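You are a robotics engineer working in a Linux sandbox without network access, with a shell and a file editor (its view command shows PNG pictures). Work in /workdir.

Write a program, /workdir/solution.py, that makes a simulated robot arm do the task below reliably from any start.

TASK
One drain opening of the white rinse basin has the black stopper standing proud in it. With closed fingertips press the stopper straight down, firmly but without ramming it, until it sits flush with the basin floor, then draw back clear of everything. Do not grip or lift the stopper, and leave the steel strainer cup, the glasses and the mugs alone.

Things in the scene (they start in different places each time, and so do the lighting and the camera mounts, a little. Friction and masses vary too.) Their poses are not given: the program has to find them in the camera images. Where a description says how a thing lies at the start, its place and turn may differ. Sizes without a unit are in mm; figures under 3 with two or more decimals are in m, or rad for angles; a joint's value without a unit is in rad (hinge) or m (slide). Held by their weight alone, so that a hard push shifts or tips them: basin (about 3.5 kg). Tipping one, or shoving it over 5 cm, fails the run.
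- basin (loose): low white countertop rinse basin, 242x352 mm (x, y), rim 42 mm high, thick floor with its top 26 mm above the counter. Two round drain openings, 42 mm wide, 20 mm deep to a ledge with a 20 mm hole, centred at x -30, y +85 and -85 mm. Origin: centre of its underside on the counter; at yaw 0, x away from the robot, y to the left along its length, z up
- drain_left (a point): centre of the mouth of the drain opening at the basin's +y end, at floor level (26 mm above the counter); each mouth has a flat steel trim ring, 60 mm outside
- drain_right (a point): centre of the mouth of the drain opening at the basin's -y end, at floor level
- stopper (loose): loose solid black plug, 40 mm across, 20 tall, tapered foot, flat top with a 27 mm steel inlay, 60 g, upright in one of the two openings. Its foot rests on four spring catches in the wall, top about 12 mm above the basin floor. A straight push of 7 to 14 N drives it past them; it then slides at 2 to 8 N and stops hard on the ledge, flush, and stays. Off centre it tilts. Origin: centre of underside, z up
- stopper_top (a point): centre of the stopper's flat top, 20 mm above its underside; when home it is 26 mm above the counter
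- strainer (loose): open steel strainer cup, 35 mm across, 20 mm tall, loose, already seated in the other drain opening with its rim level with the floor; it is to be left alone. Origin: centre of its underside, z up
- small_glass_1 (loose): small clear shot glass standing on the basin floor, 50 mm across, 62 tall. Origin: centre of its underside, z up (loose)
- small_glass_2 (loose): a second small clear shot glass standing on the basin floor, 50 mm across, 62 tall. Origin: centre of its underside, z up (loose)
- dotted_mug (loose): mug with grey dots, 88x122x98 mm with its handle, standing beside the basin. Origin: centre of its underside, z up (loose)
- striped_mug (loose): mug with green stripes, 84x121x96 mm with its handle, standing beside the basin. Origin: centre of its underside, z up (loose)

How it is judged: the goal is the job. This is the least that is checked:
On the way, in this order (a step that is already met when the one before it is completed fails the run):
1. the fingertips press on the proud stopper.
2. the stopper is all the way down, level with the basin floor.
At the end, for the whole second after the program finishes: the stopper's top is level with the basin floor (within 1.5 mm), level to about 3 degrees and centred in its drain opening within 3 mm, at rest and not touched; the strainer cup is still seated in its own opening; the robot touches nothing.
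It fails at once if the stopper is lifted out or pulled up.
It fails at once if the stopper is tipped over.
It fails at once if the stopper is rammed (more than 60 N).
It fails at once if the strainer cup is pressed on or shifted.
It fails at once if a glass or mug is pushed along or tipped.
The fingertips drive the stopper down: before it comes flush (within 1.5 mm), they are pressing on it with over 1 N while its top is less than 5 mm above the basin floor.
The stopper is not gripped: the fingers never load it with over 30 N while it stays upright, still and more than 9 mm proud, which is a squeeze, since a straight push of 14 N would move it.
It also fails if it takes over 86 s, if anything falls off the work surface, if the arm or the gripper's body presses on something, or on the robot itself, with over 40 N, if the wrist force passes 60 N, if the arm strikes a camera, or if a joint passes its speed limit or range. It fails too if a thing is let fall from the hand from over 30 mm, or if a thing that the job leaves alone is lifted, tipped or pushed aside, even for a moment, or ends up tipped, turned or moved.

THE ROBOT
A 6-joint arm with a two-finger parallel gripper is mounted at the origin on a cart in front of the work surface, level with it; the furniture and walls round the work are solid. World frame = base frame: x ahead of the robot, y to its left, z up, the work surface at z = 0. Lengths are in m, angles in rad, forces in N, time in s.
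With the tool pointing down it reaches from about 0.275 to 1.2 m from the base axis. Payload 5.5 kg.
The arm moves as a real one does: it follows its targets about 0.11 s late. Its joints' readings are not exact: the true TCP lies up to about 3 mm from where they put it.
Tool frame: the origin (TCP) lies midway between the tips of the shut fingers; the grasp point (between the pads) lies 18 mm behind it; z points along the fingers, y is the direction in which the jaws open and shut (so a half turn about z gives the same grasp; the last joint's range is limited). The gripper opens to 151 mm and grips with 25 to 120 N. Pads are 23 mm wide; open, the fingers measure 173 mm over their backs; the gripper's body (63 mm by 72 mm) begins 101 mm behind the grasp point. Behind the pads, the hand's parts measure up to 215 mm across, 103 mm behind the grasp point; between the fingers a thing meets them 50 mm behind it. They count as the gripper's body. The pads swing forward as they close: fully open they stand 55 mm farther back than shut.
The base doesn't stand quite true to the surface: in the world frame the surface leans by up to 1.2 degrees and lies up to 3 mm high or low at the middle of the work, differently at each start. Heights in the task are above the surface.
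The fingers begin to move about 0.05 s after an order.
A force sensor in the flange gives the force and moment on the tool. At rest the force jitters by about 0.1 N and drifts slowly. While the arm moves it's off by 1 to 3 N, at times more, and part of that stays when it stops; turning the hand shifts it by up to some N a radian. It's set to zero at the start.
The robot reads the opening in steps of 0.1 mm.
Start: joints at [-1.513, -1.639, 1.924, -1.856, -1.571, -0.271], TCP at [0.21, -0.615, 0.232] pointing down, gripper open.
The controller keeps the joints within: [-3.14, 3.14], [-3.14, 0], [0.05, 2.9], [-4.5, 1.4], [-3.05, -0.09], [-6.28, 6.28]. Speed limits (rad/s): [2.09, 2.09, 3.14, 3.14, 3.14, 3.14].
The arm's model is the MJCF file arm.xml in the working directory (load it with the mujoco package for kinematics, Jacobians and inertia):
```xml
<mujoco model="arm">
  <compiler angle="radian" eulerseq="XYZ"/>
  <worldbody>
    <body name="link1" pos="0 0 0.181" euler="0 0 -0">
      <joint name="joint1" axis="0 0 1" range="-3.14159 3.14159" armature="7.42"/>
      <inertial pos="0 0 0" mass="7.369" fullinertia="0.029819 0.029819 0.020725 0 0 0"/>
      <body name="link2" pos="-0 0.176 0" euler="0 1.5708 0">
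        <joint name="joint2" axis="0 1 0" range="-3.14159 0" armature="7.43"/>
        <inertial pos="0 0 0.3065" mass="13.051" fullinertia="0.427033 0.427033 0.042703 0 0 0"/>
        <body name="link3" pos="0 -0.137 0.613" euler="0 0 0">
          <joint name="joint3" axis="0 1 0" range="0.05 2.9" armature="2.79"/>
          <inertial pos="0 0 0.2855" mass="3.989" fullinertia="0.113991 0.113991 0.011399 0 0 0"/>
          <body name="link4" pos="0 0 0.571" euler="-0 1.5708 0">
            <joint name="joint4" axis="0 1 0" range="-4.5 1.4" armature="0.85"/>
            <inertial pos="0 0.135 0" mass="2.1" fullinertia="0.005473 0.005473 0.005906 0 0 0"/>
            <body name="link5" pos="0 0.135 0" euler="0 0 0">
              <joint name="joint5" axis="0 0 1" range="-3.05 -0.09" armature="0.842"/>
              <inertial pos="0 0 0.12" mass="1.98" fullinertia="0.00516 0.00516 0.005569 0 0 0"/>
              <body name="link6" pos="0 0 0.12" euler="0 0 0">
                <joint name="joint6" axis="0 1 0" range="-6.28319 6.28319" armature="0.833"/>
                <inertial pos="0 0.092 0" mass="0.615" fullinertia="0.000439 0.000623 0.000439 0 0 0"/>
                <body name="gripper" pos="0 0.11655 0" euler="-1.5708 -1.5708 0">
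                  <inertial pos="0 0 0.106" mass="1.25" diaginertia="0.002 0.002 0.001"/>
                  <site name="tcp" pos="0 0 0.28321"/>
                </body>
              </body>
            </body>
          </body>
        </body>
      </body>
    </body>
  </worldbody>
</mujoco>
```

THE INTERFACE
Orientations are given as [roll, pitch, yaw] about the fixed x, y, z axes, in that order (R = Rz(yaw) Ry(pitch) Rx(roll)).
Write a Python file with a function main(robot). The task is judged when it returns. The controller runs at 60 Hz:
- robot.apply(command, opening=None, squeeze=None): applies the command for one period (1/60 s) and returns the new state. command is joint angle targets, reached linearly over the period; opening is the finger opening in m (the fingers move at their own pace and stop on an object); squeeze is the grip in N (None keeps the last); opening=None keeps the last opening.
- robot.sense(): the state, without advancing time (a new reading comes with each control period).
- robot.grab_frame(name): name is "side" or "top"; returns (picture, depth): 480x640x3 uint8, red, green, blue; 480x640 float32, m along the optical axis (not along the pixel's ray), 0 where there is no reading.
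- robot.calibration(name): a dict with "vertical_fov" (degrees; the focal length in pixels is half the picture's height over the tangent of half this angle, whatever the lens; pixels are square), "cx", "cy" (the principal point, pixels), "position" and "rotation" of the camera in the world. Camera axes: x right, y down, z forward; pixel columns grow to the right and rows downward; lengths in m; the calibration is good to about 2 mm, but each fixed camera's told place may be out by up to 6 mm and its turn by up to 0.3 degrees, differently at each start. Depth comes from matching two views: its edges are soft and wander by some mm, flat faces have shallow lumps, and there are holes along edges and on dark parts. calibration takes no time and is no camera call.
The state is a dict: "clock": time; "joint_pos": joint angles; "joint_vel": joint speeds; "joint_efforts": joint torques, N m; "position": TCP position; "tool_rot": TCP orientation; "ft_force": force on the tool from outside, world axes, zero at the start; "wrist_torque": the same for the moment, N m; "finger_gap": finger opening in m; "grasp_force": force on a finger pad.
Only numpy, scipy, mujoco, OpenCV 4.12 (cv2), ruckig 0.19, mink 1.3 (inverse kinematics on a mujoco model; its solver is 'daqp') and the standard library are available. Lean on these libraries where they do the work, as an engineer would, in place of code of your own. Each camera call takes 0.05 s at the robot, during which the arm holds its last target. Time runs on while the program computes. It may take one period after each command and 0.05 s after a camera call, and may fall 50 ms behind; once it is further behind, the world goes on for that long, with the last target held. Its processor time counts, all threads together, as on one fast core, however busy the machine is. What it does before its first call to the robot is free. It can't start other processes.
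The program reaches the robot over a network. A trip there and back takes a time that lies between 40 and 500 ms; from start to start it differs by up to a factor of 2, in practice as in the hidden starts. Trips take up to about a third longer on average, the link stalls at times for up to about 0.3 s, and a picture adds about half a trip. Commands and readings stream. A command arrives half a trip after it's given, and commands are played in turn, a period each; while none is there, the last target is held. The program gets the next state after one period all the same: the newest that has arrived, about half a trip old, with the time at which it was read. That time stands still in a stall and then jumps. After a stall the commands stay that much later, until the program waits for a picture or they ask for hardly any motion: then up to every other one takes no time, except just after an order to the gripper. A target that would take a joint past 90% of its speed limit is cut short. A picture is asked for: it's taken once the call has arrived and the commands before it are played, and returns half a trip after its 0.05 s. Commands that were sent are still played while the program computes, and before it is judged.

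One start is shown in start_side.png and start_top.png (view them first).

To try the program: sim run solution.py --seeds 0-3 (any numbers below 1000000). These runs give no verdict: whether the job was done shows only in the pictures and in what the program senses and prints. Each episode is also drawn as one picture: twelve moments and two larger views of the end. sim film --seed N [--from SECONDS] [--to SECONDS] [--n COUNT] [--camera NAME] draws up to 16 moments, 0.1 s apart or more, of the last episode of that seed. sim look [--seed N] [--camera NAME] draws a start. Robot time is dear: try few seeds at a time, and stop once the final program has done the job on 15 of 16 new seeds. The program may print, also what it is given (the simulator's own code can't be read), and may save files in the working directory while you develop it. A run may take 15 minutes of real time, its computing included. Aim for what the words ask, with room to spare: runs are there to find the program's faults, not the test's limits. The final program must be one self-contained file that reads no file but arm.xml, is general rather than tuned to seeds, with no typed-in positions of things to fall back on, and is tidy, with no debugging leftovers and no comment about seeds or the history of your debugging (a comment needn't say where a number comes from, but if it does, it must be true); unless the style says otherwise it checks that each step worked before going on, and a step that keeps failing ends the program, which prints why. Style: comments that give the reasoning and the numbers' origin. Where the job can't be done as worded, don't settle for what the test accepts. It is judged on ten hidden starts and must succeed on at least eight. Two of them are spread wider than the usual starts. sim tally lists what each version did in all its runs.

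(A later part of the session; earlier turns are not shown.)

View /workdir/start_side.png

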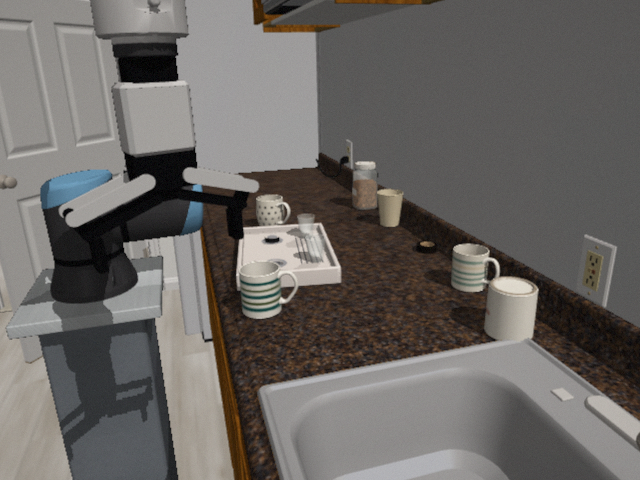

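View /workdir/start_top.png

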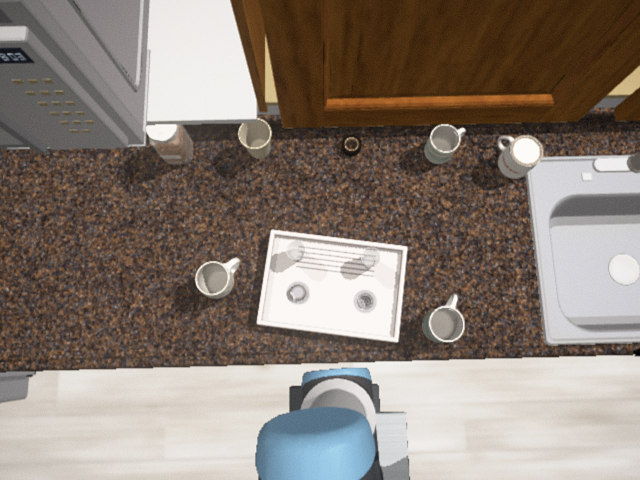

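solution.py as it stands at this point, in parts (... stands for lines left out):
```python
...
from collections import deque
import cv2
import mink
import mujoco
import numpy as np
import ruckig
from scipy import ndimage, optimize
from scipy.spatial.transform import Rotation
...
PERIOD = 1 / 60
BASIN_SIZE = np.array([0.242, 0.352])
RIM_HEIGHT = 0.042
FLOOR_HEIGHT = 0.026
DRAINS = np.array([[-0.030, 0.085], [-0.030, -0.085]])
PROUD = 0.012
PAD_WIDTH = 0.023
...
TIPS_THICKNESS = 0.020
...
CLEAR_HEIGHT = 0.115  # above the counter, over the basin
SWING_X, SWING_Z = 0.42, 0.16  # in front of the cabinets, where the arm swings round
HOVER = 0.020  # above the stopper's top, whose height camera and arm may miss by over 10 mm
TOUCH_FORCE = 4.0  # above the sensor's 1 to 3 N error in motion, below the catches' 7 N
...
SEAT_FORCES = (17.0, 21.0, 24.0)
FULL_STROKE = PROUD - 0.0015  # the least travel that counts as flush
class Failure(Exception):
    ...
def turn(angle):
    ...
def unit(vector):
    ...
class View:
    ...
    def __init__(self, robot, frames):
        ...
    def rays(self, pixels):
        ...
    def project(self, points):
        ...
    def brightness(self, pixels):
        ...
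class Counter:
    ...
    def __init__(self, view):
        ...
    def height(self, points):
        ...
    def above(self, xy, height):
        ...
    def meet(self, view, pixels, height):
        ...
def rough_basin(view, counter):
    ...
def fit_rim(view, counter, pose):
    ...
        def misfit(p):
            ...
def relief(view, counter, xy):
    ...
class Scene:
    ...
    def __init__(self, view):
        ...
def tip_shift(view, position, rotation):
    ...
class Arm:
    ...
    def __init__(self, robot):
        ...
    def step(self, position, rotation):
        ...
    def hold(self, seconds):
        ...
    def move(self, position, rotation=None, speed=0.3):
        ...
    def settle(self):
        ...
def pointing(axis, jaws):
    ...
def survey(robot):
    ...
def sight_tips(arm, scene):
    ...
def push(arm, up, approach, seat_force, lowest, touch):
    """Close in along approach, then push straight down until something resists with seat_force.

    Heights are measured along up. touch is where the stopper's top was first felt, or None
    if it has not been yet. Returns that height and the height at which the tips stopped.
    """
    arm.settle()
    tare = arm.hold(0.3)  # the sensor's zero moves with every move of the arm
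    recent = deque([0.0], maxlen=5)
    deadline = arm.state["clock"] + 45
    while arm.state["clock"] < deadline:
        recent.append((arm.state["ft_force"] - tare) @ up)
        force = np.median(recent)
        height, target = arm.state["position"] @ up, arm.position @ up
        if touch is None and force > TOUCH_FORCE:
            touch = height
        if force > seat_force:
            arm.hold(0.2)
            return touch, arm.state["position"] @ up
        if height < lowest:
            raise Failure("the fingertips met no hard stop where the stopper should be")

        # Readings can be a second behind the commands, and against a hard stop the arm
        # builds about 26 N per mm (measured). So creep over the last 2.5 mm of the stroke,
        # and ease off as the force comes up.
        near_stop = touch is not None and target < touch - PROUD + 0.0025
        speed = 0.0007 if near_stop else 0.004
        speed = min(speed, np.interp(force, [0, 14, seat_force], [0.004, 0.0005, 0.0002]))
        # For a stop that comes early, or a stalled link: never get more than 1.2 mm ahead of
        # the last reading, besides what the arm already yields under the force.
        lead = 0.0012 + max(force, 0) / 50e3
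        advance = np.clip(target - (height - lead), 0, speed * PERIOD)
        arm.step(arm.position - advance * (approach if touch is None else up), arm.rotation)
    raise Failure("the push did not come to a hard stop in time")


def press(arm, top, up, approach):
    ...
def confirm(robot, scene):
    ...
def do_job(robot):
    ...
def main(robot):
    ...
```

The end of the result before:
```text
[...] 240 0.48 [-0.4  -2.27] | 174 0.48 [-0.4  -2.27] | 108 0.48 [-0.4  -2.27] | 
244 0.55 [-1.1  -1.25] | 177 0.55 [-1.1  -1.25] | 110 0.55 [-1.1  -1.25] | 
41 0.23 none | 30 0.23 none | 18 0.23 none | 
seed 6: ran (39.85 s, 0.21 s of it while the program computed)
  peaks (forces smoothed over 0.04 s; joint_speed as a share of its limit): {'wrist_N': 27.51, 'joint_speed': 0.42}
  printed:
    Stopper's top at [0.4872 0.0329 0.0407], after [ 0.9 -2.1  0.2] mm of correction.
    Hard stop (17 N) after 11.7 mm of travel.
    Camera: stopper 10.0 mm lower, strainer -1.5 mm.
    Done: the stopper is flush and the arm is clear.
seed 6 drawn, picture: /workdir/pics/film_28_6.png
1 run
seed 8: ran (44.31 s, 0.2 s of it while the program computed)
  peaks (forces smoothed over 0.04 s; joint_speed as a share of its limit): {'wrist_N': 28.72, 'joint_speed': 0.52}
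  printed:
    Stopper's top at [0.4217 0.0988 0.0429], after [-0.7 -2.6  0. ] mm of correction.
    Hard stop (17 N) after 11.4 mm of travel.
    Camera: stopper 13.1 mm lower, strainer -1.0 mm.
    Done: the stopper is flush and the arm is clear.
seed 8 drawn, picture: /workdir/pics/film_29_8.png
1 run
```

```bash
cd /workdir; sed 's/^SEAT_FORCES = .*/SEAT_FORCES = (5.0, 21.0, 24.0)/; s/\[0, 14, seat_force\]/[0, 14, max(seat_force,17)]/' solution.py > e4.py; sim run e4.py --seeds 7; cat solution.py; awk 'length>100' solution.py
```

View /workdir/pics/film_29_8.png

```text
seed 7: ran (38.16 s, 0.21 s of it while the program computed)
  peaks (forces smoothed over 0.04 s; joint_speed as a share of its limit): {'wrist_N': 28.22, 'joint_speed': 0.31}
  printed:
    Stopper's top at [ 0.4597 -0.1094  0.0321], after [0.7 0.3 0.1] mm of correction.
    Hard stop (5 N) after 0.5 mm of travel.
    Hard stop (21 N) after 12.0 mm of travel.
    Camera: stopper 12.1 mm lower, strainer -0.9 mm.
    Done: the stopper is flush and the arm is clear.
seed 7 drawn, picture: /workdir/pics/film_30_7.png
1 run
"""Press the proud stopper of the rinse basin down until it is flush.

1. The top camera finds the basin, its two drains, and which one holds the stopper.
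2. The same camera sights the shut fingertips over the basin. Camera and arm together can
   be out by 16 mm (6 mm place, 0.3 degrees at 1.35 m, 3 mm arm), too much for a plug of
   20 mm radius; seeing tips and plug through the same lens cancels most of that.
3. The fingertips feel for the stopper and push it along the counter's normal to its stop.
4. The arm draws back, and the camera checks the result.

Lengths are in m, angles in rad, forces in N, times in s.
"""
from collections import deque

import cv2
import mink
import mujoco
import numpy as np
import ruckig
from scipy import ndimage, optimize
from scipy.spatial.transform import Rotation

# From the task description.
PERIOD = 1 / 60
BASIN_SIZE = np.array([0.242, 0.352])
RIM_HEIGHT = 0.042
FLOOR_HEIGHT = 0.026
DRAINS = np.array([[-0.030, 0.085], [-0.030, -0.085]])
PROUD = 0.012
PAD_WIDTH = 0.023
# Across both shut fingertips, measured in the top camera's pictures.
TIPS_THICKNESS = 0.020

# The mugs are 98 mm tall. The wall cabinets hang from about x = 0.56, z = 0.65 (seen in the
# depth pictures), and the wrist rises about 0.47 above the tips. So the tips travel between.
CLEAR_HEIGHT = 0.115  # above the counter, over the basin
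SWING_X, SWING_Z = 0.42, 0.16  # in front of the cabinets, where the arm swings round

HOVER = 0.020  # above the stopper's top, whose height camera and arm may miss by over 10 mm
TOUCH_FORCE = 4.0  # above the sensor's 1 to 3 N error in motion, below the catches' 7 N
# Above the catches' 14 N, so that only a hard stop resists. Should the stopper stick, the
# later pushes are firmer, but stay under the 30 N that counts as squeezing it.
SEAT_FORCES = (17.0, 21.0, 24.0)
FULL_STROKE = PROUD - 0.0015  # the least travel that counts as flush


class Failure(Exception):
    """A step did not work; the message says why."""


def turn(angle):
    """The 2-D rotation matrix."""
    return np.array([[np.cos(angle), -np.sin(angle)], [np.sin(angle), np.cos(angle)]])


def unit(vector):
    return vector / np.linalg.norm(vector)


# ---------------------------------------------------------------- seeing

class View:
    """The top camera's picture and depth, averaged over a few frames against noise."""

    def __init__(self, robot, frames):
        cal = robot.calibration("top")
        pictures, depths = map(np.array, zip(*[robot.grab_frame("top") for _ in range(frames)]))
        self.focal = pictures.shape[1] / 2 / np.tan(np.radians(cal["vertical_fov"]) / 2)
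        self.centre = np.array([cal["cx"], cal["cy"]])
        self.origin = np.asarray(cal["position"], float)
        self.axes = Rotation.from_euler("xyz", cal["rotation"]).as_matrix()
        self.grey = np.mean([cv2.cvtColor(p, cv2.COLOR_RGB2GRAY) for p in pictures], axis=0)
        readings = (depths > 0).sum(axis=0)
        depth = np.where(readings > 0, depths.sum(axis=0) / np.maximum(readings, 1), np.nan)
        pixels = np.dstack(np.indices(depth.shape)[::-1])
        self.cloud = self.origin + self.rays(pixels) * depth[..., None]

    def rays(self, pixels):
        """World directions through pixels, scaled to unit depth."""
        return (pixels - self.centre) / self.focal @ self.axes[:, :2].T + self.axes[:, 2]

    def project(self, points):
        local = (points - self.origin) @ self.axes
        return self.centre + self.focal * local[..., :2] / local[..., 2:]

    def brightness(self, pixels):
        return ndimage.map_coordinates(self.grey, [pixels[..., 1], pixels[..., 0]],
                                       order=1, mode="nearest")


class Counter:
    """The counter's plane as the camera sees it: z = slope . xy + offset."""

    def __init__(self, view):
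        points = view.cloud[::4, ::4].reshape(-1, 3)
        # Near z = 0 and within the arm's work area: this leaves out the cart and the floor.
        points = points[(np.abs(points[:, 2]) < 0.035) & (points[:, 0] > 0.275)
                        & (np.abs(points[:, 1]) < 0.6)]
        if len(points) < 500:
            raise Failure("the counter is not in view")
        design = np.c_[points[:, :2], np.ones(len(points))]
        plane = np.array([0, 0, np.median(points[:, 2])])
        for band in (0.020, 0.012, 0.008, 0.008):  # narrowing, to shed the basin's floor
            near = np.abs(design @ plane - points[:, 2]) < band
            plane = np.linalg.lstsq(design[near], points[near, 2], rcond=None)[0]
        self.slope, self.offset = plane[:2], plane[2]
        self.up = unit(np.r_[-self.slope, 1])

    def height(self, points):
        return points[..., 2] - points[..., :2] @ self.slope - self.offset

    def above(self, xy, height):
        return np.concatenate([xy, (xy @ self.slope + self.offset + height)[..., None]], axis=-1)

    def meet(self, view, pixels, height):
        """Where the rays through pixels reach the given height above the counter."""
        rays = view.rays(pixels)
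        depth = (height - self.height(view.origin)) / (rays[..., 2] - rays[..., :2] @ self.slope)
        return view.origin + rays * depth[..., None]


def rough_basin(view, counter):
    """(x, y, yaw) at which a basin-sized slab best matches the depth, good to about 5 mm."""
    cell = 0.005
    # A plan of the counter, 1 where the surface is about as high as the basin's floor or rim.
    grid = np.dstack(np.meshgrid(np.arange(0.1, 1.1, cell), np.arange(-0.8, 0.8, cell)))
    pixels = view.project(counter.above(grid, RIM_HEIGHT)).astype(np.float32)
    height = cv2.remap(counter.height(view.cloud).astype(np.float32), pixels, None,
                       cv2.INTER_NEAREST)
    plan = ((height > FLOOR_HEIGHT / 2) & (height < RIM_HEIGHT + 0.013)).astype(np.float32)

    # The template is the basin with a 30 mm border of bare counter, which counts against it.
    half = 52  # cells: enough for the border's corner at any yaw
    offsets = (np.dstack(np.indices((2 * half + 1,) * 2)[::-1]) - half) * cell
    best = (-np.inf, None)
    for yaw in np.radians(np.arange(-90, 90, 3)):
        beyond = (np.abs(offsets @ turn(yaw)) - BASIN_SIZE / 2).max(axis=-1)
        template = np.select([beyond < 0, beyond < 0.030], [1.0, -1.0]) / np.sum(beyond < 0)
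        match = cv2.filter2D(plan, -1, template, borderType=cv2.BORDER_CONSTANT)
        if match.max() > best[0]:
            best = (match.max(), np.r_[grid.reshape(-1, 2)[match.argmax()], yaw])
    if best[0] < 0.5:
        raise Failure("nothing of the basin's size is in view")
    return best[1]


def fit_rim(view, counter, pose):
    """Sharpen the basin's pose on the white rim's outer edge against the dark counter."""
    along = np.linspace(-0.85, 0.85, 30)[:, None]
    sides = np.array([[1, 0], [0, 1], [-1, 0], [0, -1]])
    edge = np.vstack([side + along * side[::-1] for side in sides]) * BASIN_SIZE / 2
    outward = np.repeat(sides, len(along), axis=0)
    reach = np.arange(-0.020, 0.030, 0.0005)
    for _ in range(2):
        lines = (edge[:, None] + reach[:, None] * outward[:, None]) @ turn(pose[2]).T + pose[:2]
        grey = view.brightness(view.project(counter.above(lines, RIM_HEIGHT)))
        # The last sample nearly as bright as the rim's top; the outer wall is greyer.
        bright = grey > 0.75 * np.percentile(grey[:, reach < 0], 90)
        seen = bright.any(axis=1) & ~bright[:, -1]
        last = len(reach) - 1 - np.argmax(bright[:, ::-1], axis=1)
        points = lines[np.arange(len(lines)), last]

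        def misfit(p):
            local = (points - p[:2]) @ turn(p[2])
            return np.sum((local - edge) * outward, axis=1)[seen]

        pose = optimize.least_squares(misfit, pose, loss="soft_l1", f_scale=0.001).x
    if np.sum(np.abs(misfit(pose)) < 0.003) < len(edge) / 2:
        raise Failure("the basin's rim does not fit the picture")
    return pose


def relief(view, counter, xy):
    """Height of a drain's middle above the basin floor round it."""
    col, row = view.project(counter.above(xy, FLOOR_HEIGHT)).astype(int)
    points = view.cloud[max(row - 30, 0):row + 30, max(col - 30, 0):col + 30]
    radius = np.linalg.norm(points[..., :2] - xy, axis=-1)
    height = counter.height(points)
    middle, floor = height[radius < 0.012], height[(radius > 0.030) & (radius < 0.045)]
    if len(middle) < 10:
        raise Failure("no depth readings on a drain")
    return np.median(middle) - np.median(floor)


class Scene:
    """The basin and its drains, in the camera's (slightly wrong) idea of the world."""

    def __init__(self, view):
        self.view = view
        self.counter = counter = Counter(view)
        pose = fit_rim(view, counter, rough_basin(view, counter))
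        # The drains are placed from the rim, since glare can wash out their steel trim. The
        # stopper is a bump and the strainer a hollow, whatever the light; the hollow also
        # tells which way round the basin lies, as its outline is the same after a half turn.
        ways = [sorted((relief(view, counter, xy), *xy) for xy in pose[:2] + drains @ turn(pose[2]).T)
                for drains in (DRAINS, -DRAINS)]
        low, high = np.array(min(ways))
        self.hollow, self.strainer = low[0], low[1:]
        self.bump, self.stopper = high[0], high[1:]
        # Depth lumps are about 3 mm; the two drains read some 15 to 25 mm apart.
        if self.hollow > -0.005 or self.bump - self.hollow < 0.008:
            raise Failure("cannot tell the stopper from the strainer")
        self.yaw = (pose[2] + np.pi / 2) % np.pi - np.pi / 2


def tip_shift(view, position, rotation):
    """Pixels from where the shut fingertips should appear to where they do."""
    # The last 8 mm of the tips are a plain black block that stands clear of the linkage.
    block = np.array([[x * PAD_WIDTH / 2, y * TIPS_THICKNESS / 2, z]
                      for z in (0, -0.008) for x in (-1, 1) for y in (-1, 1)])
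    corners = view.project(position + rotation.apply(block))
    hull = cv2.convexHull(corners.astype(np.float32), returnPoints=False)[:, 0]
    edge, outward = [], []
    for a, b in zip(hull, np.roll(hull, -1)):
        if a < 4 or b < 4:  # the other edges are where the block runs on into the fingers
            side = corners[b] - corners[a]
            count = int(np.ceil(2 * np.linalg.norm(side)))
            edge += [corners[a] + side * (i + 0.5) / count for i in range(count)]
            outward += [unit(np.array([side[1], -side[0]]))] * count
    edge, outward = np.array(edge), np.array(outward)

    # Search 10 pixels each way: about 24 mm here, more than the worst error.
    steps = np.arange(-10, 10.1, 0.5)
    shifts = np.dstack(np.meshgrid(steps, steps)).reshape(-1, 2)
    inside, outside = (view.brightness(shifts[:, None] + edge + side * outward) for side in (-1, 1))
    # Glare can turn the black tips grey, so brightness is judged between the local extremes.
    # Clipping it at 60% makes shadowed floor count about the same as lit floor.
    black, white = np.percentile(inside, [3, 97])
    span = white - black
    ceiling = black + 0.6 * span
    score = np.mean(np.minimum(outside, ceiling) - np.minimum(inside, ceiling), axis=1)
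    if span < 40 or score.max() < 0.3 * span:
        raise Failure("the fingertips are not clearly in view")
    shift = shifts[score.argmax()]

    # Below a pixel: each edge lies where the brightness is halfway from tip to background.
    reach = np.linspace(-2, 2, 17)
    for _ in range(2):
        grey = view.brightness(shift + edge[:, None] + reach[:, None] * outward[:, None])
        dark, light = grey[:, :1], grey[:, -1:]
        good = (light - dark)[:, 0] > 0.25 * span
        covered = np.clip((light - grey)[good] / (light - dark)[good], 0, 1)
        offsets = reach[0] + np.trapezoid(covered, reach, axis=1)
        shift = shift + np.linalg.lstsq(outward[good], offsets, rcond=None)[0]
    return shift


# ---------------------------------------------------------------- moving

class Arm:
    """Streams Cartesian targets for the shut fingertips."""

    def __init__(self, robot):
        model = mujoco.MjModel.from_xml_path("arm.xml")
        self.config = mink.Configuration(model)
        self.task = mink.FrameTask("tcp", "site", position_cost=1.0, orientation_cost=0.3)
        self.limits = [mink.ConfigurationLimit(model)]
        self.robot = robot
        self.state = robot.sense()
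        self.config.update(self.state["joint_pos"])
        self.position = np.array(self.state["position"])
        self.rotation = Rotation.from_euler("xyz", self.state["tool_rot"])

    def step(self, position, rotation):
        self.task.set_target(mink.SE3.from_rotation_and_translation(
            mink.SO3.from_matrix(rotation.as_matrix()), position))
        for _ in range(2):
            self.config.integrate_inplace(
                mink.solve_ik(self.config, [self.task], PERIOD, "daqp", damping=1e-8,
                              limits=self.limits), PERIOD)
        if np.linalg.norm(self.task.compute_error(self.config)[:3]) > 0.002:
            raise Failure("the target is out of the arm's reach")
        self.position, self.rotation = position, rotation
        self.state = self.robot.apply(self.config.q, opening=0.0)

    def hold(self, seconds):
        """Stand still; returns the mean force on the tool."""
        forces = []
        for _ in range(round(seconds / PERIOD)):
            self.step(self.position, self.rotation)
            forces.append(self.state["ft_force"])
        return np.mean(forces, axis=0)

    def move(self, position, rotation=None, speed=0.3):
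        """A straight, jerk-limited move from rest to rest."""
        start, facing = self.position, self.rotation
        twist = np.zeros(3) if rotation is None else (rotation * facing.inv()).as_rotvec()
        # Counting a radian as 0.25 m keeps turns to 1.2 rad/s, well inside the joints' limits.
        length = max(np.linalg.norm(position - start), 0.25 * np.linalg.norm(twist), 1e-4)
        request = ruckig.InputParameter(1)
        request.target_position = [length]
        request.max_velocity, request.max_acceleration, request.max_jerk = [speed], [0.6], [3.0]
        path = ruckig.Trajectory(1)
        ruckig.Ruckig(1).calculate(request, path)
        for time in np.arange(PERIOD, path.duration + PERIOD, PERIOD):
            share = path.at_time(min(time, path.duration))[0][0] / length
            self.step(start + share * (position - start),
                      Rotation.from_rotvec(share * twist) * facing)

    def settle(self):
        """Wait until the readings, which come late, show the arm at rest on its target."""
        for _ in range(round(3.0 / PERIOD)):
            self.step(self.position, self.rotation)
            if (np.abs(self.state["joint_pos"] - self.config.q).max() < 3e-4
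                    and np.abs(self.state["joint_vel"]).max() < 0.01):
                return
        raise Failure("the arm did not reach its target")


def pointing(axis, jaws):
    """The tool orientation with fingers along axis and jaws opening nearest to jaws."""
    x = unit(np.cross(jaws, axis))
    return Rotation.from_matrix(np.c_[x, np.cross(unit(axis), x), unit(axis)])


# ---------------------------------------------------------------- the job

def survey(robot):
    """Find the basin and the stopper, with fresh pictures if the first ones do not serve."""
    for _ in range(2):
        try:
            return Scene(View(robot, 3))
        except Failure as failure:
            print(f"Looking again: {failure}.")
    return Scene(View(robot, 5))


def sight_tips(arm, scene):
    """Show the camera the fingertips; returns how far off it places things near the drains."""
    view, counter = scene.view, scene.counter
    # Between the drains the floor is bare white: put the tips on the line of sight to there.
    backdrop = counter.above((scene.stopper + scene.strainer) / 2, FLOOR_HEIGHT)
    spot = counter.meet(view, view.project(backdrop), CLEAR_HEIGHT)
    radial = unit(np.r_[spot[:2], 0])
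    left = np.cross([0, 0, 1], radial)
    sight = unit(spot - view.origin)
    problem = None
    for lean in np.radians([35, 42, 30]):
        # Upright, the wrist hides the tips. Leaning it to the right takes the forearm aside too.
        axis = Rotation.from_rotvec(lean * unit(np.cross(sight, left))).apply(sight)
        arm.move(spot, pointing(axis, -radial))
        arm.settle()
        if arm.state["finger_gap"] > 0.002:
            raise Failure("the fingers did not shut")
        try:
            shift = tip_shift(View(arm.robot, 2), arm.position, arm.rotation)
        except Failure as failure:
            problem = failure
            continue
        ray = unit(view.rays(view.project(spot) + shift))
        return view.origin + ray * np.linalg.norm(spot - view.origin) - spot
    raise problem


def push(arm, up, approach, seat_force, lowest, touch):
    """Close in along approach, then push straight down until something resists with seat_force.

    Heights are measured along up. touch is where the stopper's top was first felt, or None
    if it has not been yet. Returns that height and the height at which the tips stopped.
    """
    arm.settle()
    tare = arm.hold(0.3)  # the sensor's zero moves with every move of the arm
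    recent = deque([0.0], maxlen=5)
    deadline = arm.state["clock"] + 45
    while arm.state["clock"] < deadline:
        recent.append((arm.state["ft_force"] - tare) @ up)
        force = np.median(recent)
        height, target = arm.state["position"] @ up, arm.position @ up
        if touch is None and force > TOUCH_FORCE:
            touch = height
        if force > seat_force:
            arm.hold(0.2)
            return touch, arm.state["position"] @ up
        if height < lowest:
            raise Failure("the fingertips met no hard stop where the stopper should be")

        # Readings can be a second behind the commands, and against a hard stop the arm
        # builds about 26 N per mm (measured). So creep over the last 2.5 mm of the stroke,
        # and ease off as the force comes up.
        near_stop = touch is not None and target < touch - PROUD + 0.0025
        speed = 0.0007 if near_stop else 0.004
        speed = min(speed, np.interp(force, [0, 14, seat_force], [0.004, 0.0005, 0.0002]))
        # For a stop that comes early, or a stalled link: never get more than 1.2 mm ahead of
        # the last reading, besides what the arm already yields under the force.
        lead = 0.0012 + max(force, 0) / 50e3
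        advance = np.clip(target - (height - lead), 0, speed * PERIOD)
        arm.step(arm.position - advance * (approach if touch is None else up), arm.rotation)
    raise Failure("the push did not come to a hard stop in time")


def press(arm, top, up, approach):
    """Drive the stopper, whose top is near top, through its whole stroke."""
    touch = None
    for seat_force in SEAT_FORCES:
        touch, stop = push(arm, up, approach, seat_force, top @ up - PROUD - HOVER, touch)
        print(f"Hard stop ({seat_force:.0f} N) after {(touch - stop) * 1e3:.1f} mm of travel.")
        if touch - stop >= FULL_STROKE:
            return
        # Letting go frees a stopper that has tilted and wedged.
        arm.move(arm.position + 0.004 * up, speed=0.02)
    raise Failure("the stopper sticks before it is flush")


def confirm(robot, scene):
    """Check in the depth picture that the bump has gone and the strainer's hollow has not."""
    view = View(robot, 3)
    sunk = scene.bump - relief(view, scene.counter, scene.stopper)
    change = relief(view, scene.counter, scene.strainer) - scene.hollow
    print(f"Camera: stopper {sunk * 1e3:.1f} mm lower, strainer {change * 1e3:+.1f} mm.")
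    # The depth's soft edges flatten so small a step, so this can only show a gross miss.
    if sunk < PROUD / 3:
        raise Failure("the camera still sees the stopper proud")
    if abs(change) > PROUD / 2:
        raise Failure("the strainer looks disturbed")


def do_job(robot):
    arm = Arm(robot)
    home = arm.position, arm.rotation
    scene = survey(robot)
    up = scene.counter.up
    swing = np.array([SWING_X, scene.stopper[1], SWING_Z])
    arm.move(swing)
    error = sight_tips(arm, scene)
    top = scene.counter.above(scene.stopper, FLOOR_HEIGHT + PROUD) - error
    print(f"Stopper's top at {np.round(top, 4)}, after {np.round(error * 1e3, 1)} mm of correction.")

    # The tips' flat ends lie parallel to the counter, which keeps the stopper level. The jaws
    # lie along the basin, so that the hand's narrow side faces the glasses.
    upright = pointing(-up, np.r_[turn(scene.yaw) @ [0, -1], 0])
    clear = top + (CLEAR_HEIGHT - FLOOR_HEIGHT - PROUD) * up
    arm.move(clear, upright)
    # The stopper is surely on the camera's line of sight, but its distance is less sure. Coming
    # down that line until the first touch, the tips meet its centre at whatever height.
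    approach = scene.view.origin - error - top
    approach /= approach @ up
    arm.move(top + HOVER * approach, speed=0.1)
    try:
        press(arm, top, up, approach)
    finally:
        # Straight up and away, whether or not the push worked; home is out of the camera's way.
        arm.move(clear, speed=0.1)
        arm.move(swing)
        arm.move(*home)
        arm.settle()
    confirm(robot, scene)


def main(robot):
    try:
        do_job(robot)
        print("Done: the stopper is flush and the arm is clear.")
    except Failure as failure:
        print(f"Stopped: {failure}.")
        ways = [sorted((relief(view, counter, xy), *xy) for xy in pose[:2] + drains @ turn(pose[2]).T)
    print(f"Stopper's top at {np.round(top, 4)}, after {np.round(error * 1e3, 1)} mm of correction.")
```

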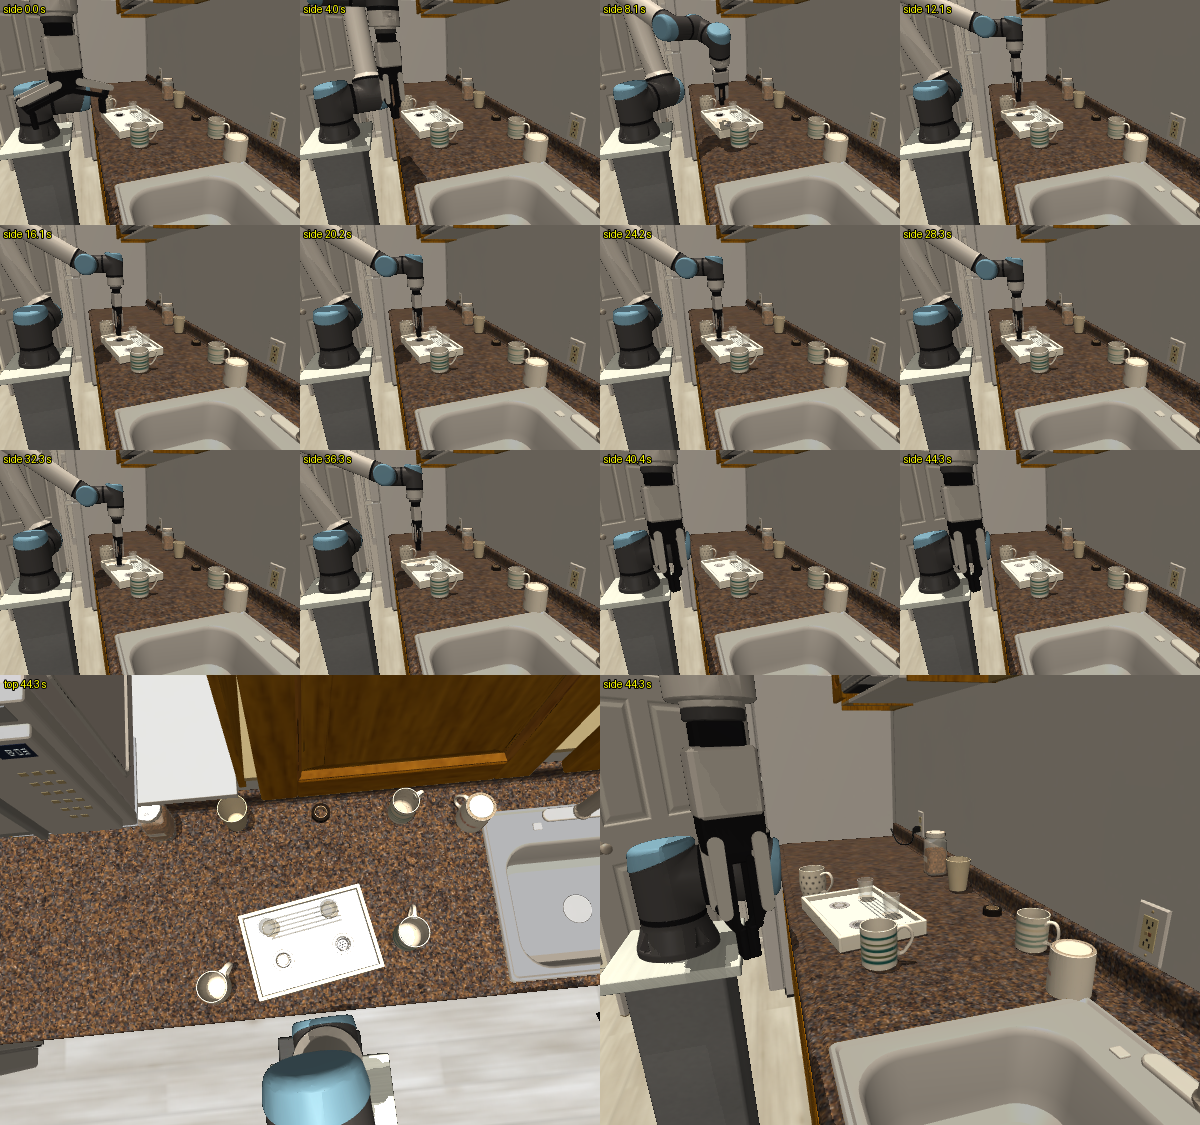

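```bash
cd /workdir; python - <<'E'
s=open('solution.py').read()
def rep(a,b):
    global s
    assert s.count(a)==1,a
    s=s.replace(a,b)
rep('''        ways = [sorted((relief(view, counter, xy), *xy) for xy in pose[:2] + drains @ turn(pose[2]).T)
                for drains in (DRAINS, -DRAINS)]
''','''        arms = DRAINS @ turn(pose[2]).T
        ways = [sorted((relief(view, counter, xy), *xy) for xy in drains)
                for drains in (pose[:2] + arms, pose[:2] - arms)]
'''.replace('arms','offsets'))
rep('''{np.round(top, 4)}, after {np.round(error * 1e3, 1)} mm of correction.")''','''{np.round(top, 4)}; camera off by {np.round(error * 1e3, 1)} mm.")''')
rep("(17.0, 21.0, 24.0)","(17.0, 20.0, 22.0)")
open('solution.py','w').write(s)
E
sim run solution.py --seeds 100-107 | grep -v drawn
```

```text
seed 100: ran (36.43 s, 0.23 s of it while the program computed)
  peaks (forces smoothed over 0.04 s; joint_speed as a share of its limit): {'wrist_N': 24.82, 'joint_speed': 0.46}
  printed:
    Stopper's top at [0.4779 0.0571 0.0365]; camera off by [-2.4 -8.2  0.3] mm.
    Hard stop (17 N) after 11.9 mm of travel.
    Camera: stopper 7.7 mm lower, strainer -0.2 mm.
    Done: the stopper is flush and the arm is clear.
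seed 101: ran (38.86 s, 0.12 s of it while the program computed)
  peaks (forces smoothed over 0.04 s; joint_speed as a share of its limit): {'wrist_N': 24.51, 'joint_speed': 0.37}
  printed:
    Stopper's top at [ 0.5837 -0.0076  0.042 ]; camera off by [-0.3 -0.7 -0.1] mm.
    Hard stop (17 N) after 11.6 mm of travel.
    Camera: stopper 9.0 mm lower, strainer -1.3 mm.
    Done: the stopper is flush and the arm is clear.
seed 102: ran (38.37 s, 0.15 s of it while the program computed)
  peaks (forces smoothed over 0.04 s; joint_speed as a share of its limit): {'wrist_N': 24.52, 'joint_speed': 0.39}
  printed:
    Stopper's top at [0.59   0.054  0.0375]; camera off by [6.3 2.9 1.6] mm.
    Hard stop (17 N) after 11.7 mm of travel.
    Camera: stopper 11.9 mm lower, strainer -1.3 mm.
    Done: the stopper is flush and the arm is clear.
seed 103: ran (43.5 s, 0.17 s of it while the program computed)
  peaks (forces smoothed over 0.04 s; joint_speed as a share of its limit): {'wrist_N': 27.94, 'joint_speed': 0.4}
  printed:
    Stopper's top at [ 0.4429 -0.0414  0.0361]; camera off by [-0.4 10.8 -1.2] mm.
    Hard stop (17 N) after 11.8 mm of travel.
    Camera: stopper 12.6 mm lower, strainer +0.1 mm.
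    Done: the stopper is flush and the arm is clear.
seed 104: ran (41.18 s, 0.17 s of it while the program computed)
  peaks (forces smoothed over 0.04 s; joint_speed as a share of its limit): {'wrist_N': 29.07, 'joint_speed': 0.49}
  printed:
    Stopper's top at [0.5148 0.1078 0.035 ]; camera off by [-6.9  0.5 -0.9] mm.
    Hard stop (17 N) after 11.8 mm of travel.
    Camera: stopper 9.0 mm lower, strainer +0.7 mm.
    Done: the stopper is flush and the arm is clear.
seed 105: ran (36.33 s, 0.12 s of it while the program computed)
  peaks (forces smoothed over 0.04 s; joint_speed as a share of its limit): {'wrist_N': 24.03, 'joint_speed': 0.39}
  printed:
    Stopper's top at [0.5777 0.0516 0.0331]; camera off by [5.3 7.7 1.5] mm.
    Hard stop (17 N) after 11.7 mm of travel.
    Camera: stopper 8.8 mm lower, strainer +0.9 mm.
    Done: the stopper is flush and the arm is clear.
seed 106: ran (42.95 s, 0.17 s of it while the program computed)
  peaks (forces smoothed over 0.04 s; joint_speed as a share of its limit): {'wrist_N': 25.22, 'joint_speed': 0.47}
  printed:
    Stopper's top at [0.5076 0.0812 0.0378]; camera off by [-2.6 -3.8 -0.4] mm.
    Hard stop (17 N) after 11.8 mm of travel.
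    Camera: stopper 10.5 mm lower, strainer -0.5 mm.
    Done: the stopper is flush and the arm is clear.
seed 107: ran (38.53 s, 0.22 s of it while the program computed)
  peaks (forces smoothed over 0.04 s; joint_speed as a share of its limit): {'wrist_N': 26.27, 'joint_speed': 0.3}
  printed:
    Stopper's top at [ 0.5359 -0.1776  0.0375]; camera off by [ 0.1 -4.6  0.5] mm.
    Hard stop (17 N) after 11.5 mm of travel.
    Camera: stopper 9.5 mm lower, strainer +0.2 mm.
    Done: the stopper is flush and the arm is clear.
8 run
```

```bash
cd /workdir; sim run solution.py --seeds 108-115 | grep -v drawn; sim tally; python - <<'E'
import cv2,glob,numpy as np
ims=[cv2.imread(glob.glob(f'/workdir/pics/film_*_{s}.png')[0]) for s in range(100,116)]
t=[np.hstack([cv2.resize(i[60:200,70:230],(343,300),interpolation=cv2.INTER_CUBIC),cv2.resize(i[675+120:675+400,600+140:600+460],(343,300))]) for i in ims]
t.append(t[0]*0);t.append(t[0]*0)
cv2.imwrite('/workdir/v.png',np.vstack([np.hstack(t[i:i+3]) for i in range(0,18,3)]))
E
```

View /workdir/v.png

```text
seed 108: ran (38.64 s, 0.15 s of it while the program computed)
  peaks (forces smoothed over 0.04 s; joint_speed as a share of its limit): {'wrist_N': 29.69, 'joint_speed': 0.32}
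  printed:
    Stopper's top at [ 0.5111 -0.0843  0.0381]; camera off by [ 0.6 -5.1  0.2] mm.
    Hard stop (17 N) after 10.8 mm of travel.
    Camera: stopper 8.2 mm lower, strainer +1.0 mm.
    Done: the stopper is flush and the arm is clear.
seed 109: ran (38.22 s, 0.21 s of it while the program computed)
  peaks (forces smoothed over 0.04 s; joint_speed as a share of its limit): {'wrist_N': 28.3, 'joint_speed': 0.54}
  printed:
    Stopper's top at [0.4579 0.1644 0.0339]; camera off by [-3.6 -8.8 -0.4] mm.
    Hard stop (17 N) after 10.7 mm of travel.
    Camera: stopper 8.3 mm lower, strainer +0.4 mm.
    Done: the stopper is flush and the arm is clear.
seed 110: ran (38.14 s, 0.19 s of it while the program computed)
  peaks (forces smoothed over 0.04 s; joint_speed as a share of its limit): {'wrist_N': 27.31, 'joint_speed': 0.39}
  printed:
    Stopper's top at [ 0.4954 -0.0197  0.0303]; camera off by [-9.6 -1.4 -1.4] mm.
    Hard stop (17 N) after 11.9 mm of travel.
    Camera: stopper 11.7 mm lower, strainer +1.6 mm.
    Done: the stopper is flush and the arm is clear.
seed 111: ran (42.13 s, 0.17 s of it while the program computed)
  peaks (forces smoothed over 0.04 s; joint_speed as a share of its limit): {'wrist_N': 30.24, 'joint_speed': 0.42}
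  printed:
    Stopper's top at [0.4471 0.0048 0.0394]; camera off by [-0.4 -5.2  0.5] mm.
    Hard stop (17 N) after 11.9 mm of travel.
    Camera: stopper 7.5 mm lower, strainer -0.5 mm.
    Done: the stopper is flush and the arm is clear.
seed 112: ran (38.19 s, 0.09 s of it while the program computed)
  peaks (forces smoothed over 0.04 s; joint_speed as a share of its limit): {'wrist_N': 25.54, 'joint_speed': 0.5}
  printed:
    Stopper's top at [0.5212 0.141  0.0372]; camera off by [1.4 5.8 0.3] mm.
    Hard stop (17 N) after 11.8 mm of travel.
    Camera: stopper 8.2 mm lower, strainer -0.7 mm.
    Done: the stopper is flush and the arm is clear.
seed 113: ran (36.5 s, 0.22 s of it while the program computed)
  peaks (forces smoothed over 0.04 s; joint_speed as a share of its limit): {'wrist_N': 26.61, 'joint_speed': 0.35}
  printed:
    Stopper's top at [ 0.4517 -0.0437  0.0432]; camera off by [5.8 2.6 0.5] mm.
    Hard stop (17 N) after 11.6 mm of travel.
    Camera: stopper 10.2 mm lower, strainer -1.4 mm.
    Done: the stopper is flush and the arm is clear.
seed 114: ran (36.89 s, 0.22 s of it while the program computed)
  peaks (forces smoothed over 0.04 s; joint_speed as a share of its limit): {'wrist_N': 31.07, 'joint_speed': 0.49}
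  printed:
    Stopper's top at [0.4391 0.0561 0.0319]; camera off by [-8.1 -5.  -0.5] mm.
    Hard stop (17 N) after 11.8 mm of travel.
    Camera: stopper 9.1 mm lower, strainer +0.9 mm.
    Done: the stopper is flush and the arm is clear.
seed 115: ran (41.64 s, 0.25 s of it while the program computed)
  peaks (forces smoothed over 0.04 s; joint_speed as a share of its limit): {'wrist_N': 25.78, 'joint_speed': 0.3}
  printed:
    Stopper's top at [ 0.5624 -0.1478  0.0373]; camera off by [-3.5 -1.6 -0.5] mm.
    Hard stop (17 N) after 11.7 mm of travel.
    Camera: stopper 9.1 mm lower, strainer +0.3 mm.
    Done: the stopper is flush and the arm is clear.
8 run
version 1, grab.py: 4 runs, on seeds 0-3; peak wrist force 0 N, highest fall 0 mm, largest shift of a thing to be left alone 0 mm
version 2, e1.py: 1 runs, on seeds 2; peak wrist force 1 N, highest fall 0 mm, largest shift of a thing to be left alone 0 mm
version 3, e2.py: 1 runs, on seeds 2; peak wrist force 28 N, highest fall 0 mm, largest shift of a thing to be left alone 0 mm
version 4, dev.py: 4 runs, on seeds 0-1,4-5; peak wrist force 36 N, highest fall 0 mm, largest shift of a thing to be left alone 0 mm
version 5, grab.py: 12 runs, on seeds 5-16; peak wrist force 0 N, highest fall 0 mm, largest shift of a thing to be left alone 0 mm
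version 6, dev.py: 4 runs, on seeds 5-8; peak wrist force 45 N, highest fall 0 mm, largest shift of a thing to be left alone 0 mm
version 7, e3.py: 1 runs, on seeds 6; peak wrist force 1 N, highest fall 0 mm, largest shift of a thing to be left alone 0 mm
version 8, solution.py: 2 runs, on seeds 6,8; peak wrist force 29 N, highest fall 0 mm, largest shift of a thing to be left alone 0 mm
version 9, e4.py: 1 runs, on seeds 7; peak wrist force 28 N, highest fall 0 mm, largest shift of a thing to be left alone 0 mm
version 10, solution.py as it stands: 16 runs, on seeds 100-115; peak wrist force 31 N, highest fall 0 mm, largest shift of a thing to be left alone 0 mm
```

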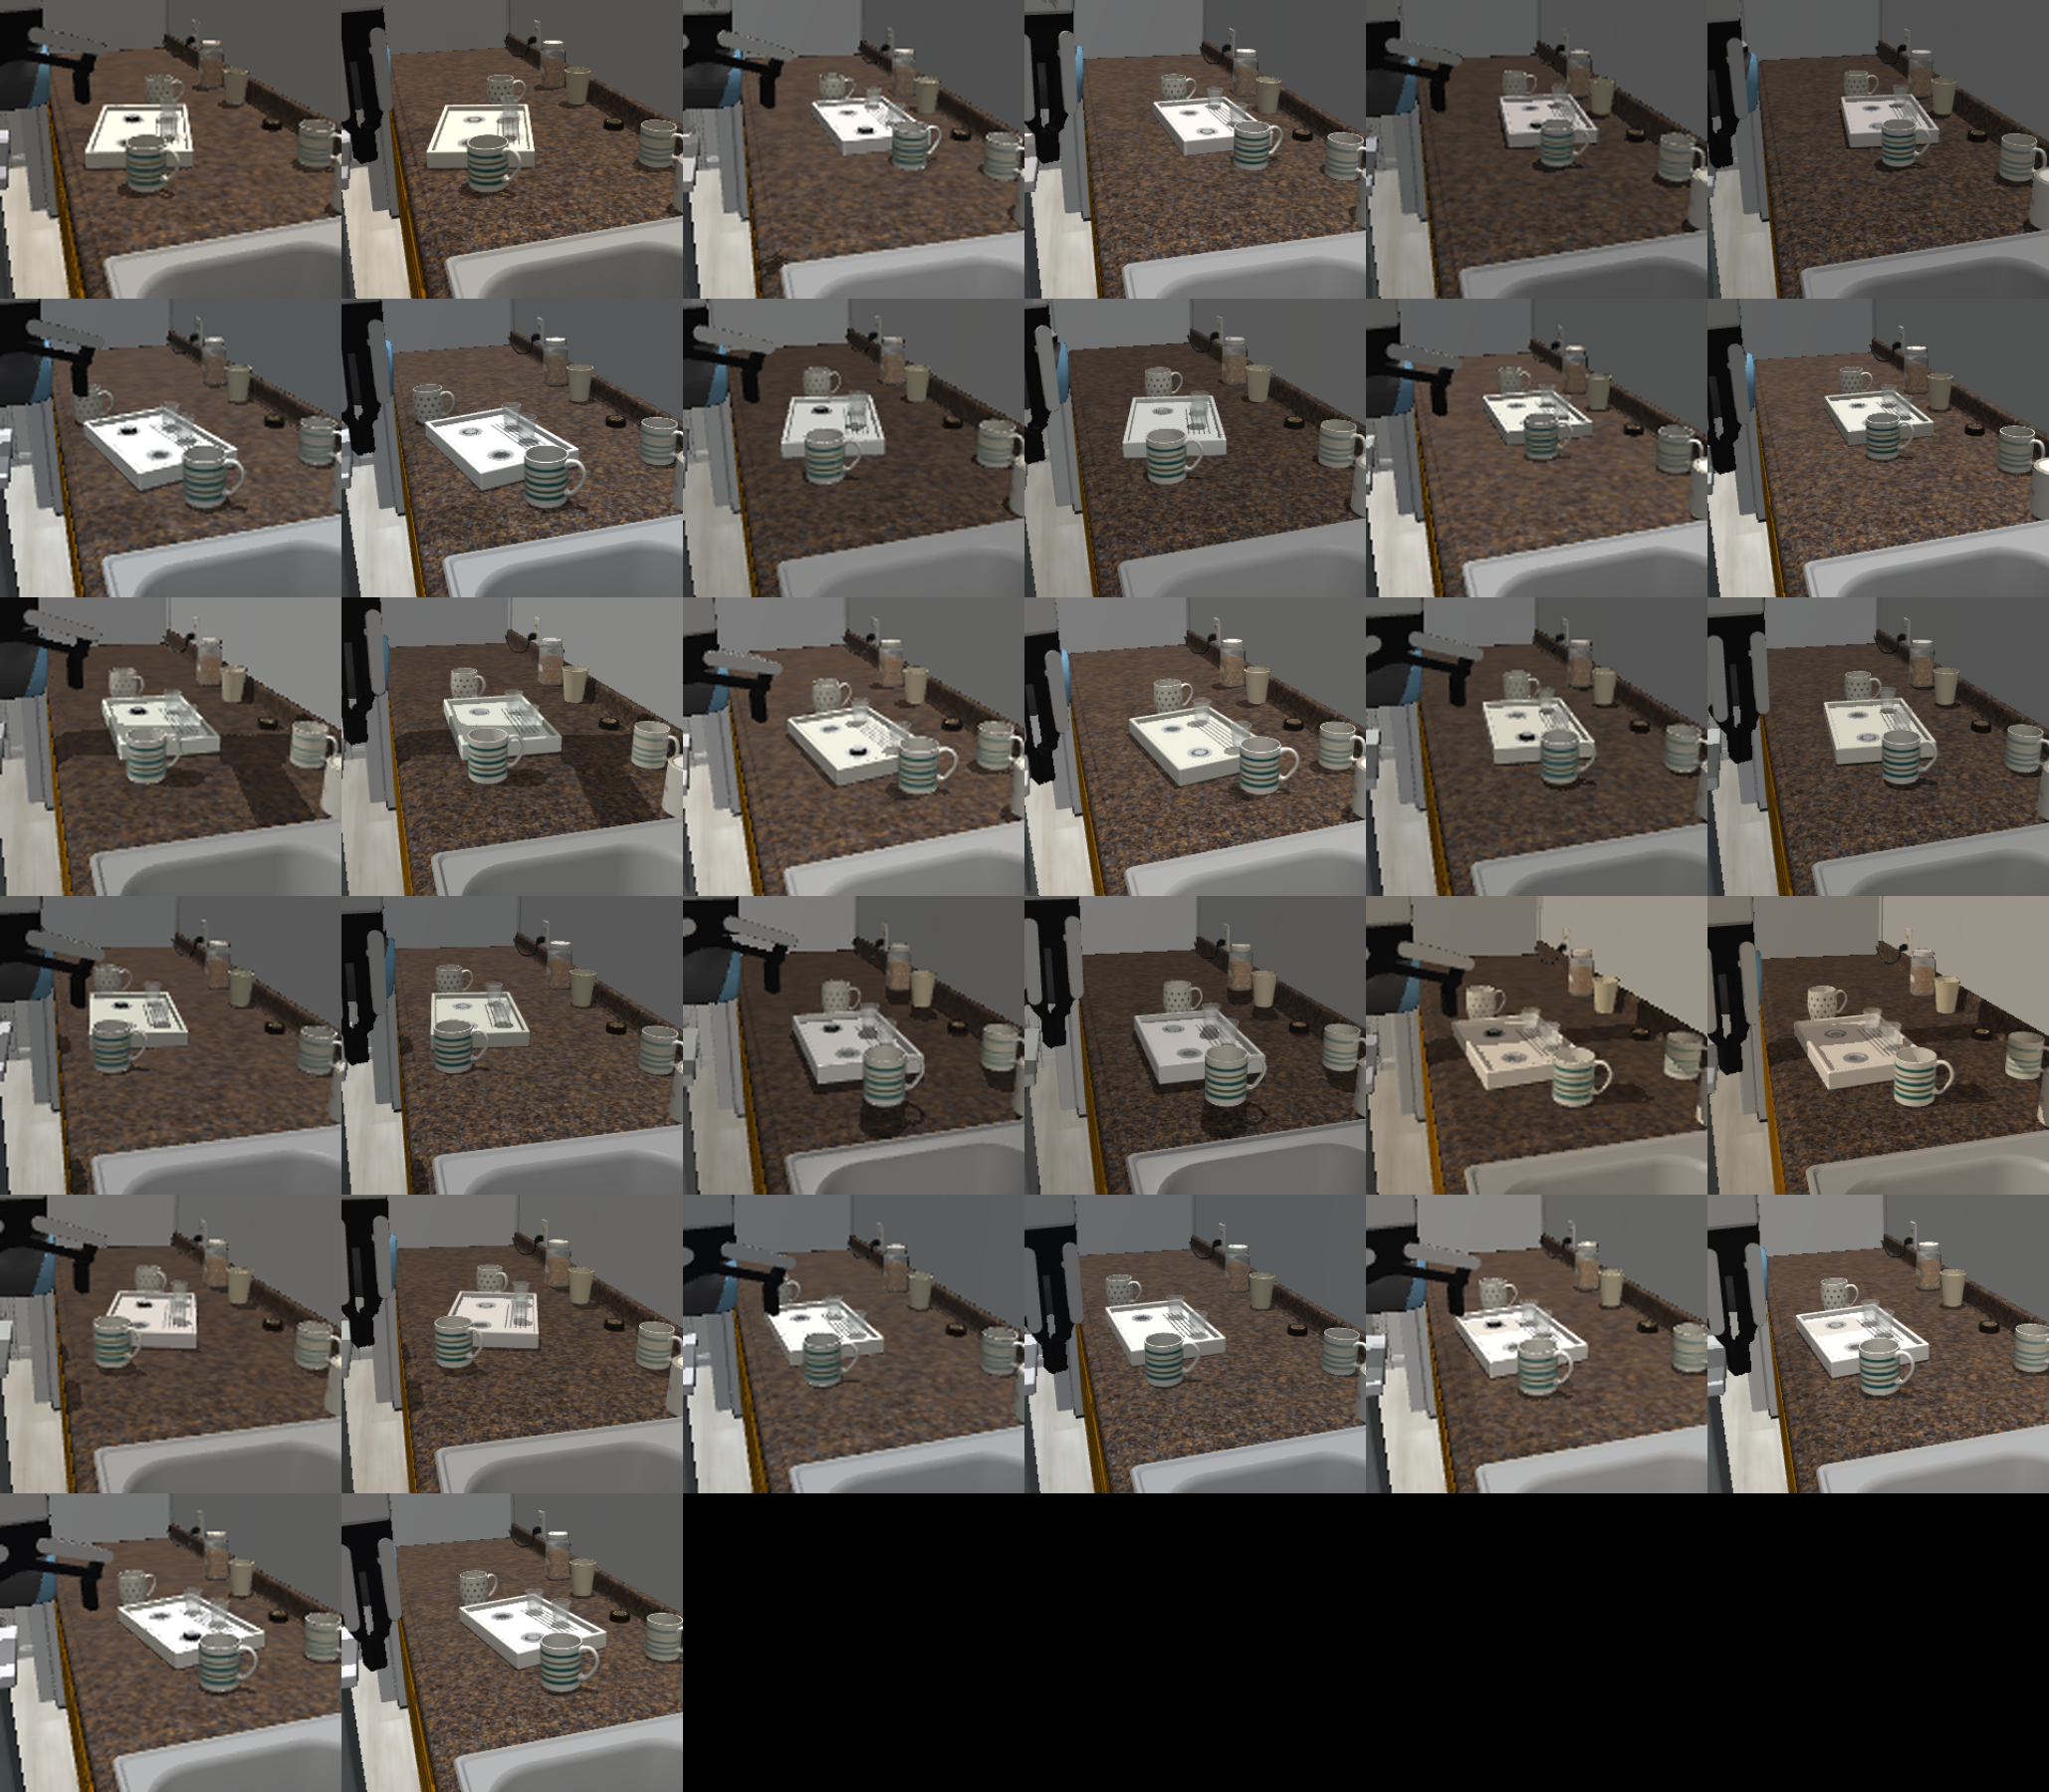

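```bash
cd /workdir; sed -i 's/\.0015/.0008/g' dev_main.py; cat solution.py dev_main.py > dev.py; sim run dev.py --seeds 108-109 | grep -v drawn; mkdir -p scratch; mv dev*.py e[0-9]*.py t[0-9].py vis.py mot.py view*.py grab.py v*.png data scratch/; rm -rf __pycache__; ls; sim tally | tail -2
```

```text
seed 108: ran (57.75 s, 0.15 s of it while the program computed)
  peaks (forces smoothed over 0.04 s; joint_speed as a share of its limit): {'wrist_N': 29.69, 'joint_speed': 0.32}
  printed:
    Stopper's top at [ 0.5111 -0.0843  0.0381]; camera off by [ 0.6 -5.1  0.2] mm.
    t 11.175 q [-0.52 -1.75  2.36 -2.19 -1.56 -0.43]
    Hard stop (17 N) after 10.8 mm of travel.
    t 29.4083 F [-11.80672878   3.27553036  22.4570821 ] stop vs expected 0.0010691606251414121
    stopper top above floor, mm (probes either side): [ 0.09 -0.13]
    Camera: stopper 8.9 mm lower, strainer -0.1 mm.
    Done: the stopper is flush and the arm is clear.
seed 109: ran (57.3 s, 0.21 s of it while the program computed)
  peaks (forces smoothed over 0.04 s; joint_speed as a share of its limit): {'wrist_N': 28.29, 'joint_speed': 0.54}
  printed:
    Stopper's top at [0.4579 0.1644 0.0339]; camera off by [-3.6 -8.8 -0.4] mm.
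    t 11.7417 q [-0.   -1.8   2.4  -2.19 -1.6   0.1 ]
    Hard stop (17 N) after 10.7 mm of travel.
    t 28.4583 F [-7.33251359 -1.69433662 20.82260191] stop vs expected 0.0046518315778185815
    stopper top above floor, mm (probes either side): [ 0.24 -0.25]
    Camera: stopper 8.4 mm lower, strainer +0.4 mm.
    Done: the stopper is flush and the arm is clear.
2 run
arm.xml
pics
scratch
solution.py
start_side.png
start_top.png
version 10, solution.py as it stands: 16 runs, on seeds 100-115; peak wrist force 31 N, highest fall 0 mm, largest shift of a thing to be left alone 0 mm
version 11, dev.py: 2 runs, on seeds 108-109; peak wrist force 30 N, highest fall 0 mm, largest shift of a thing to be left alone 0 mm
```

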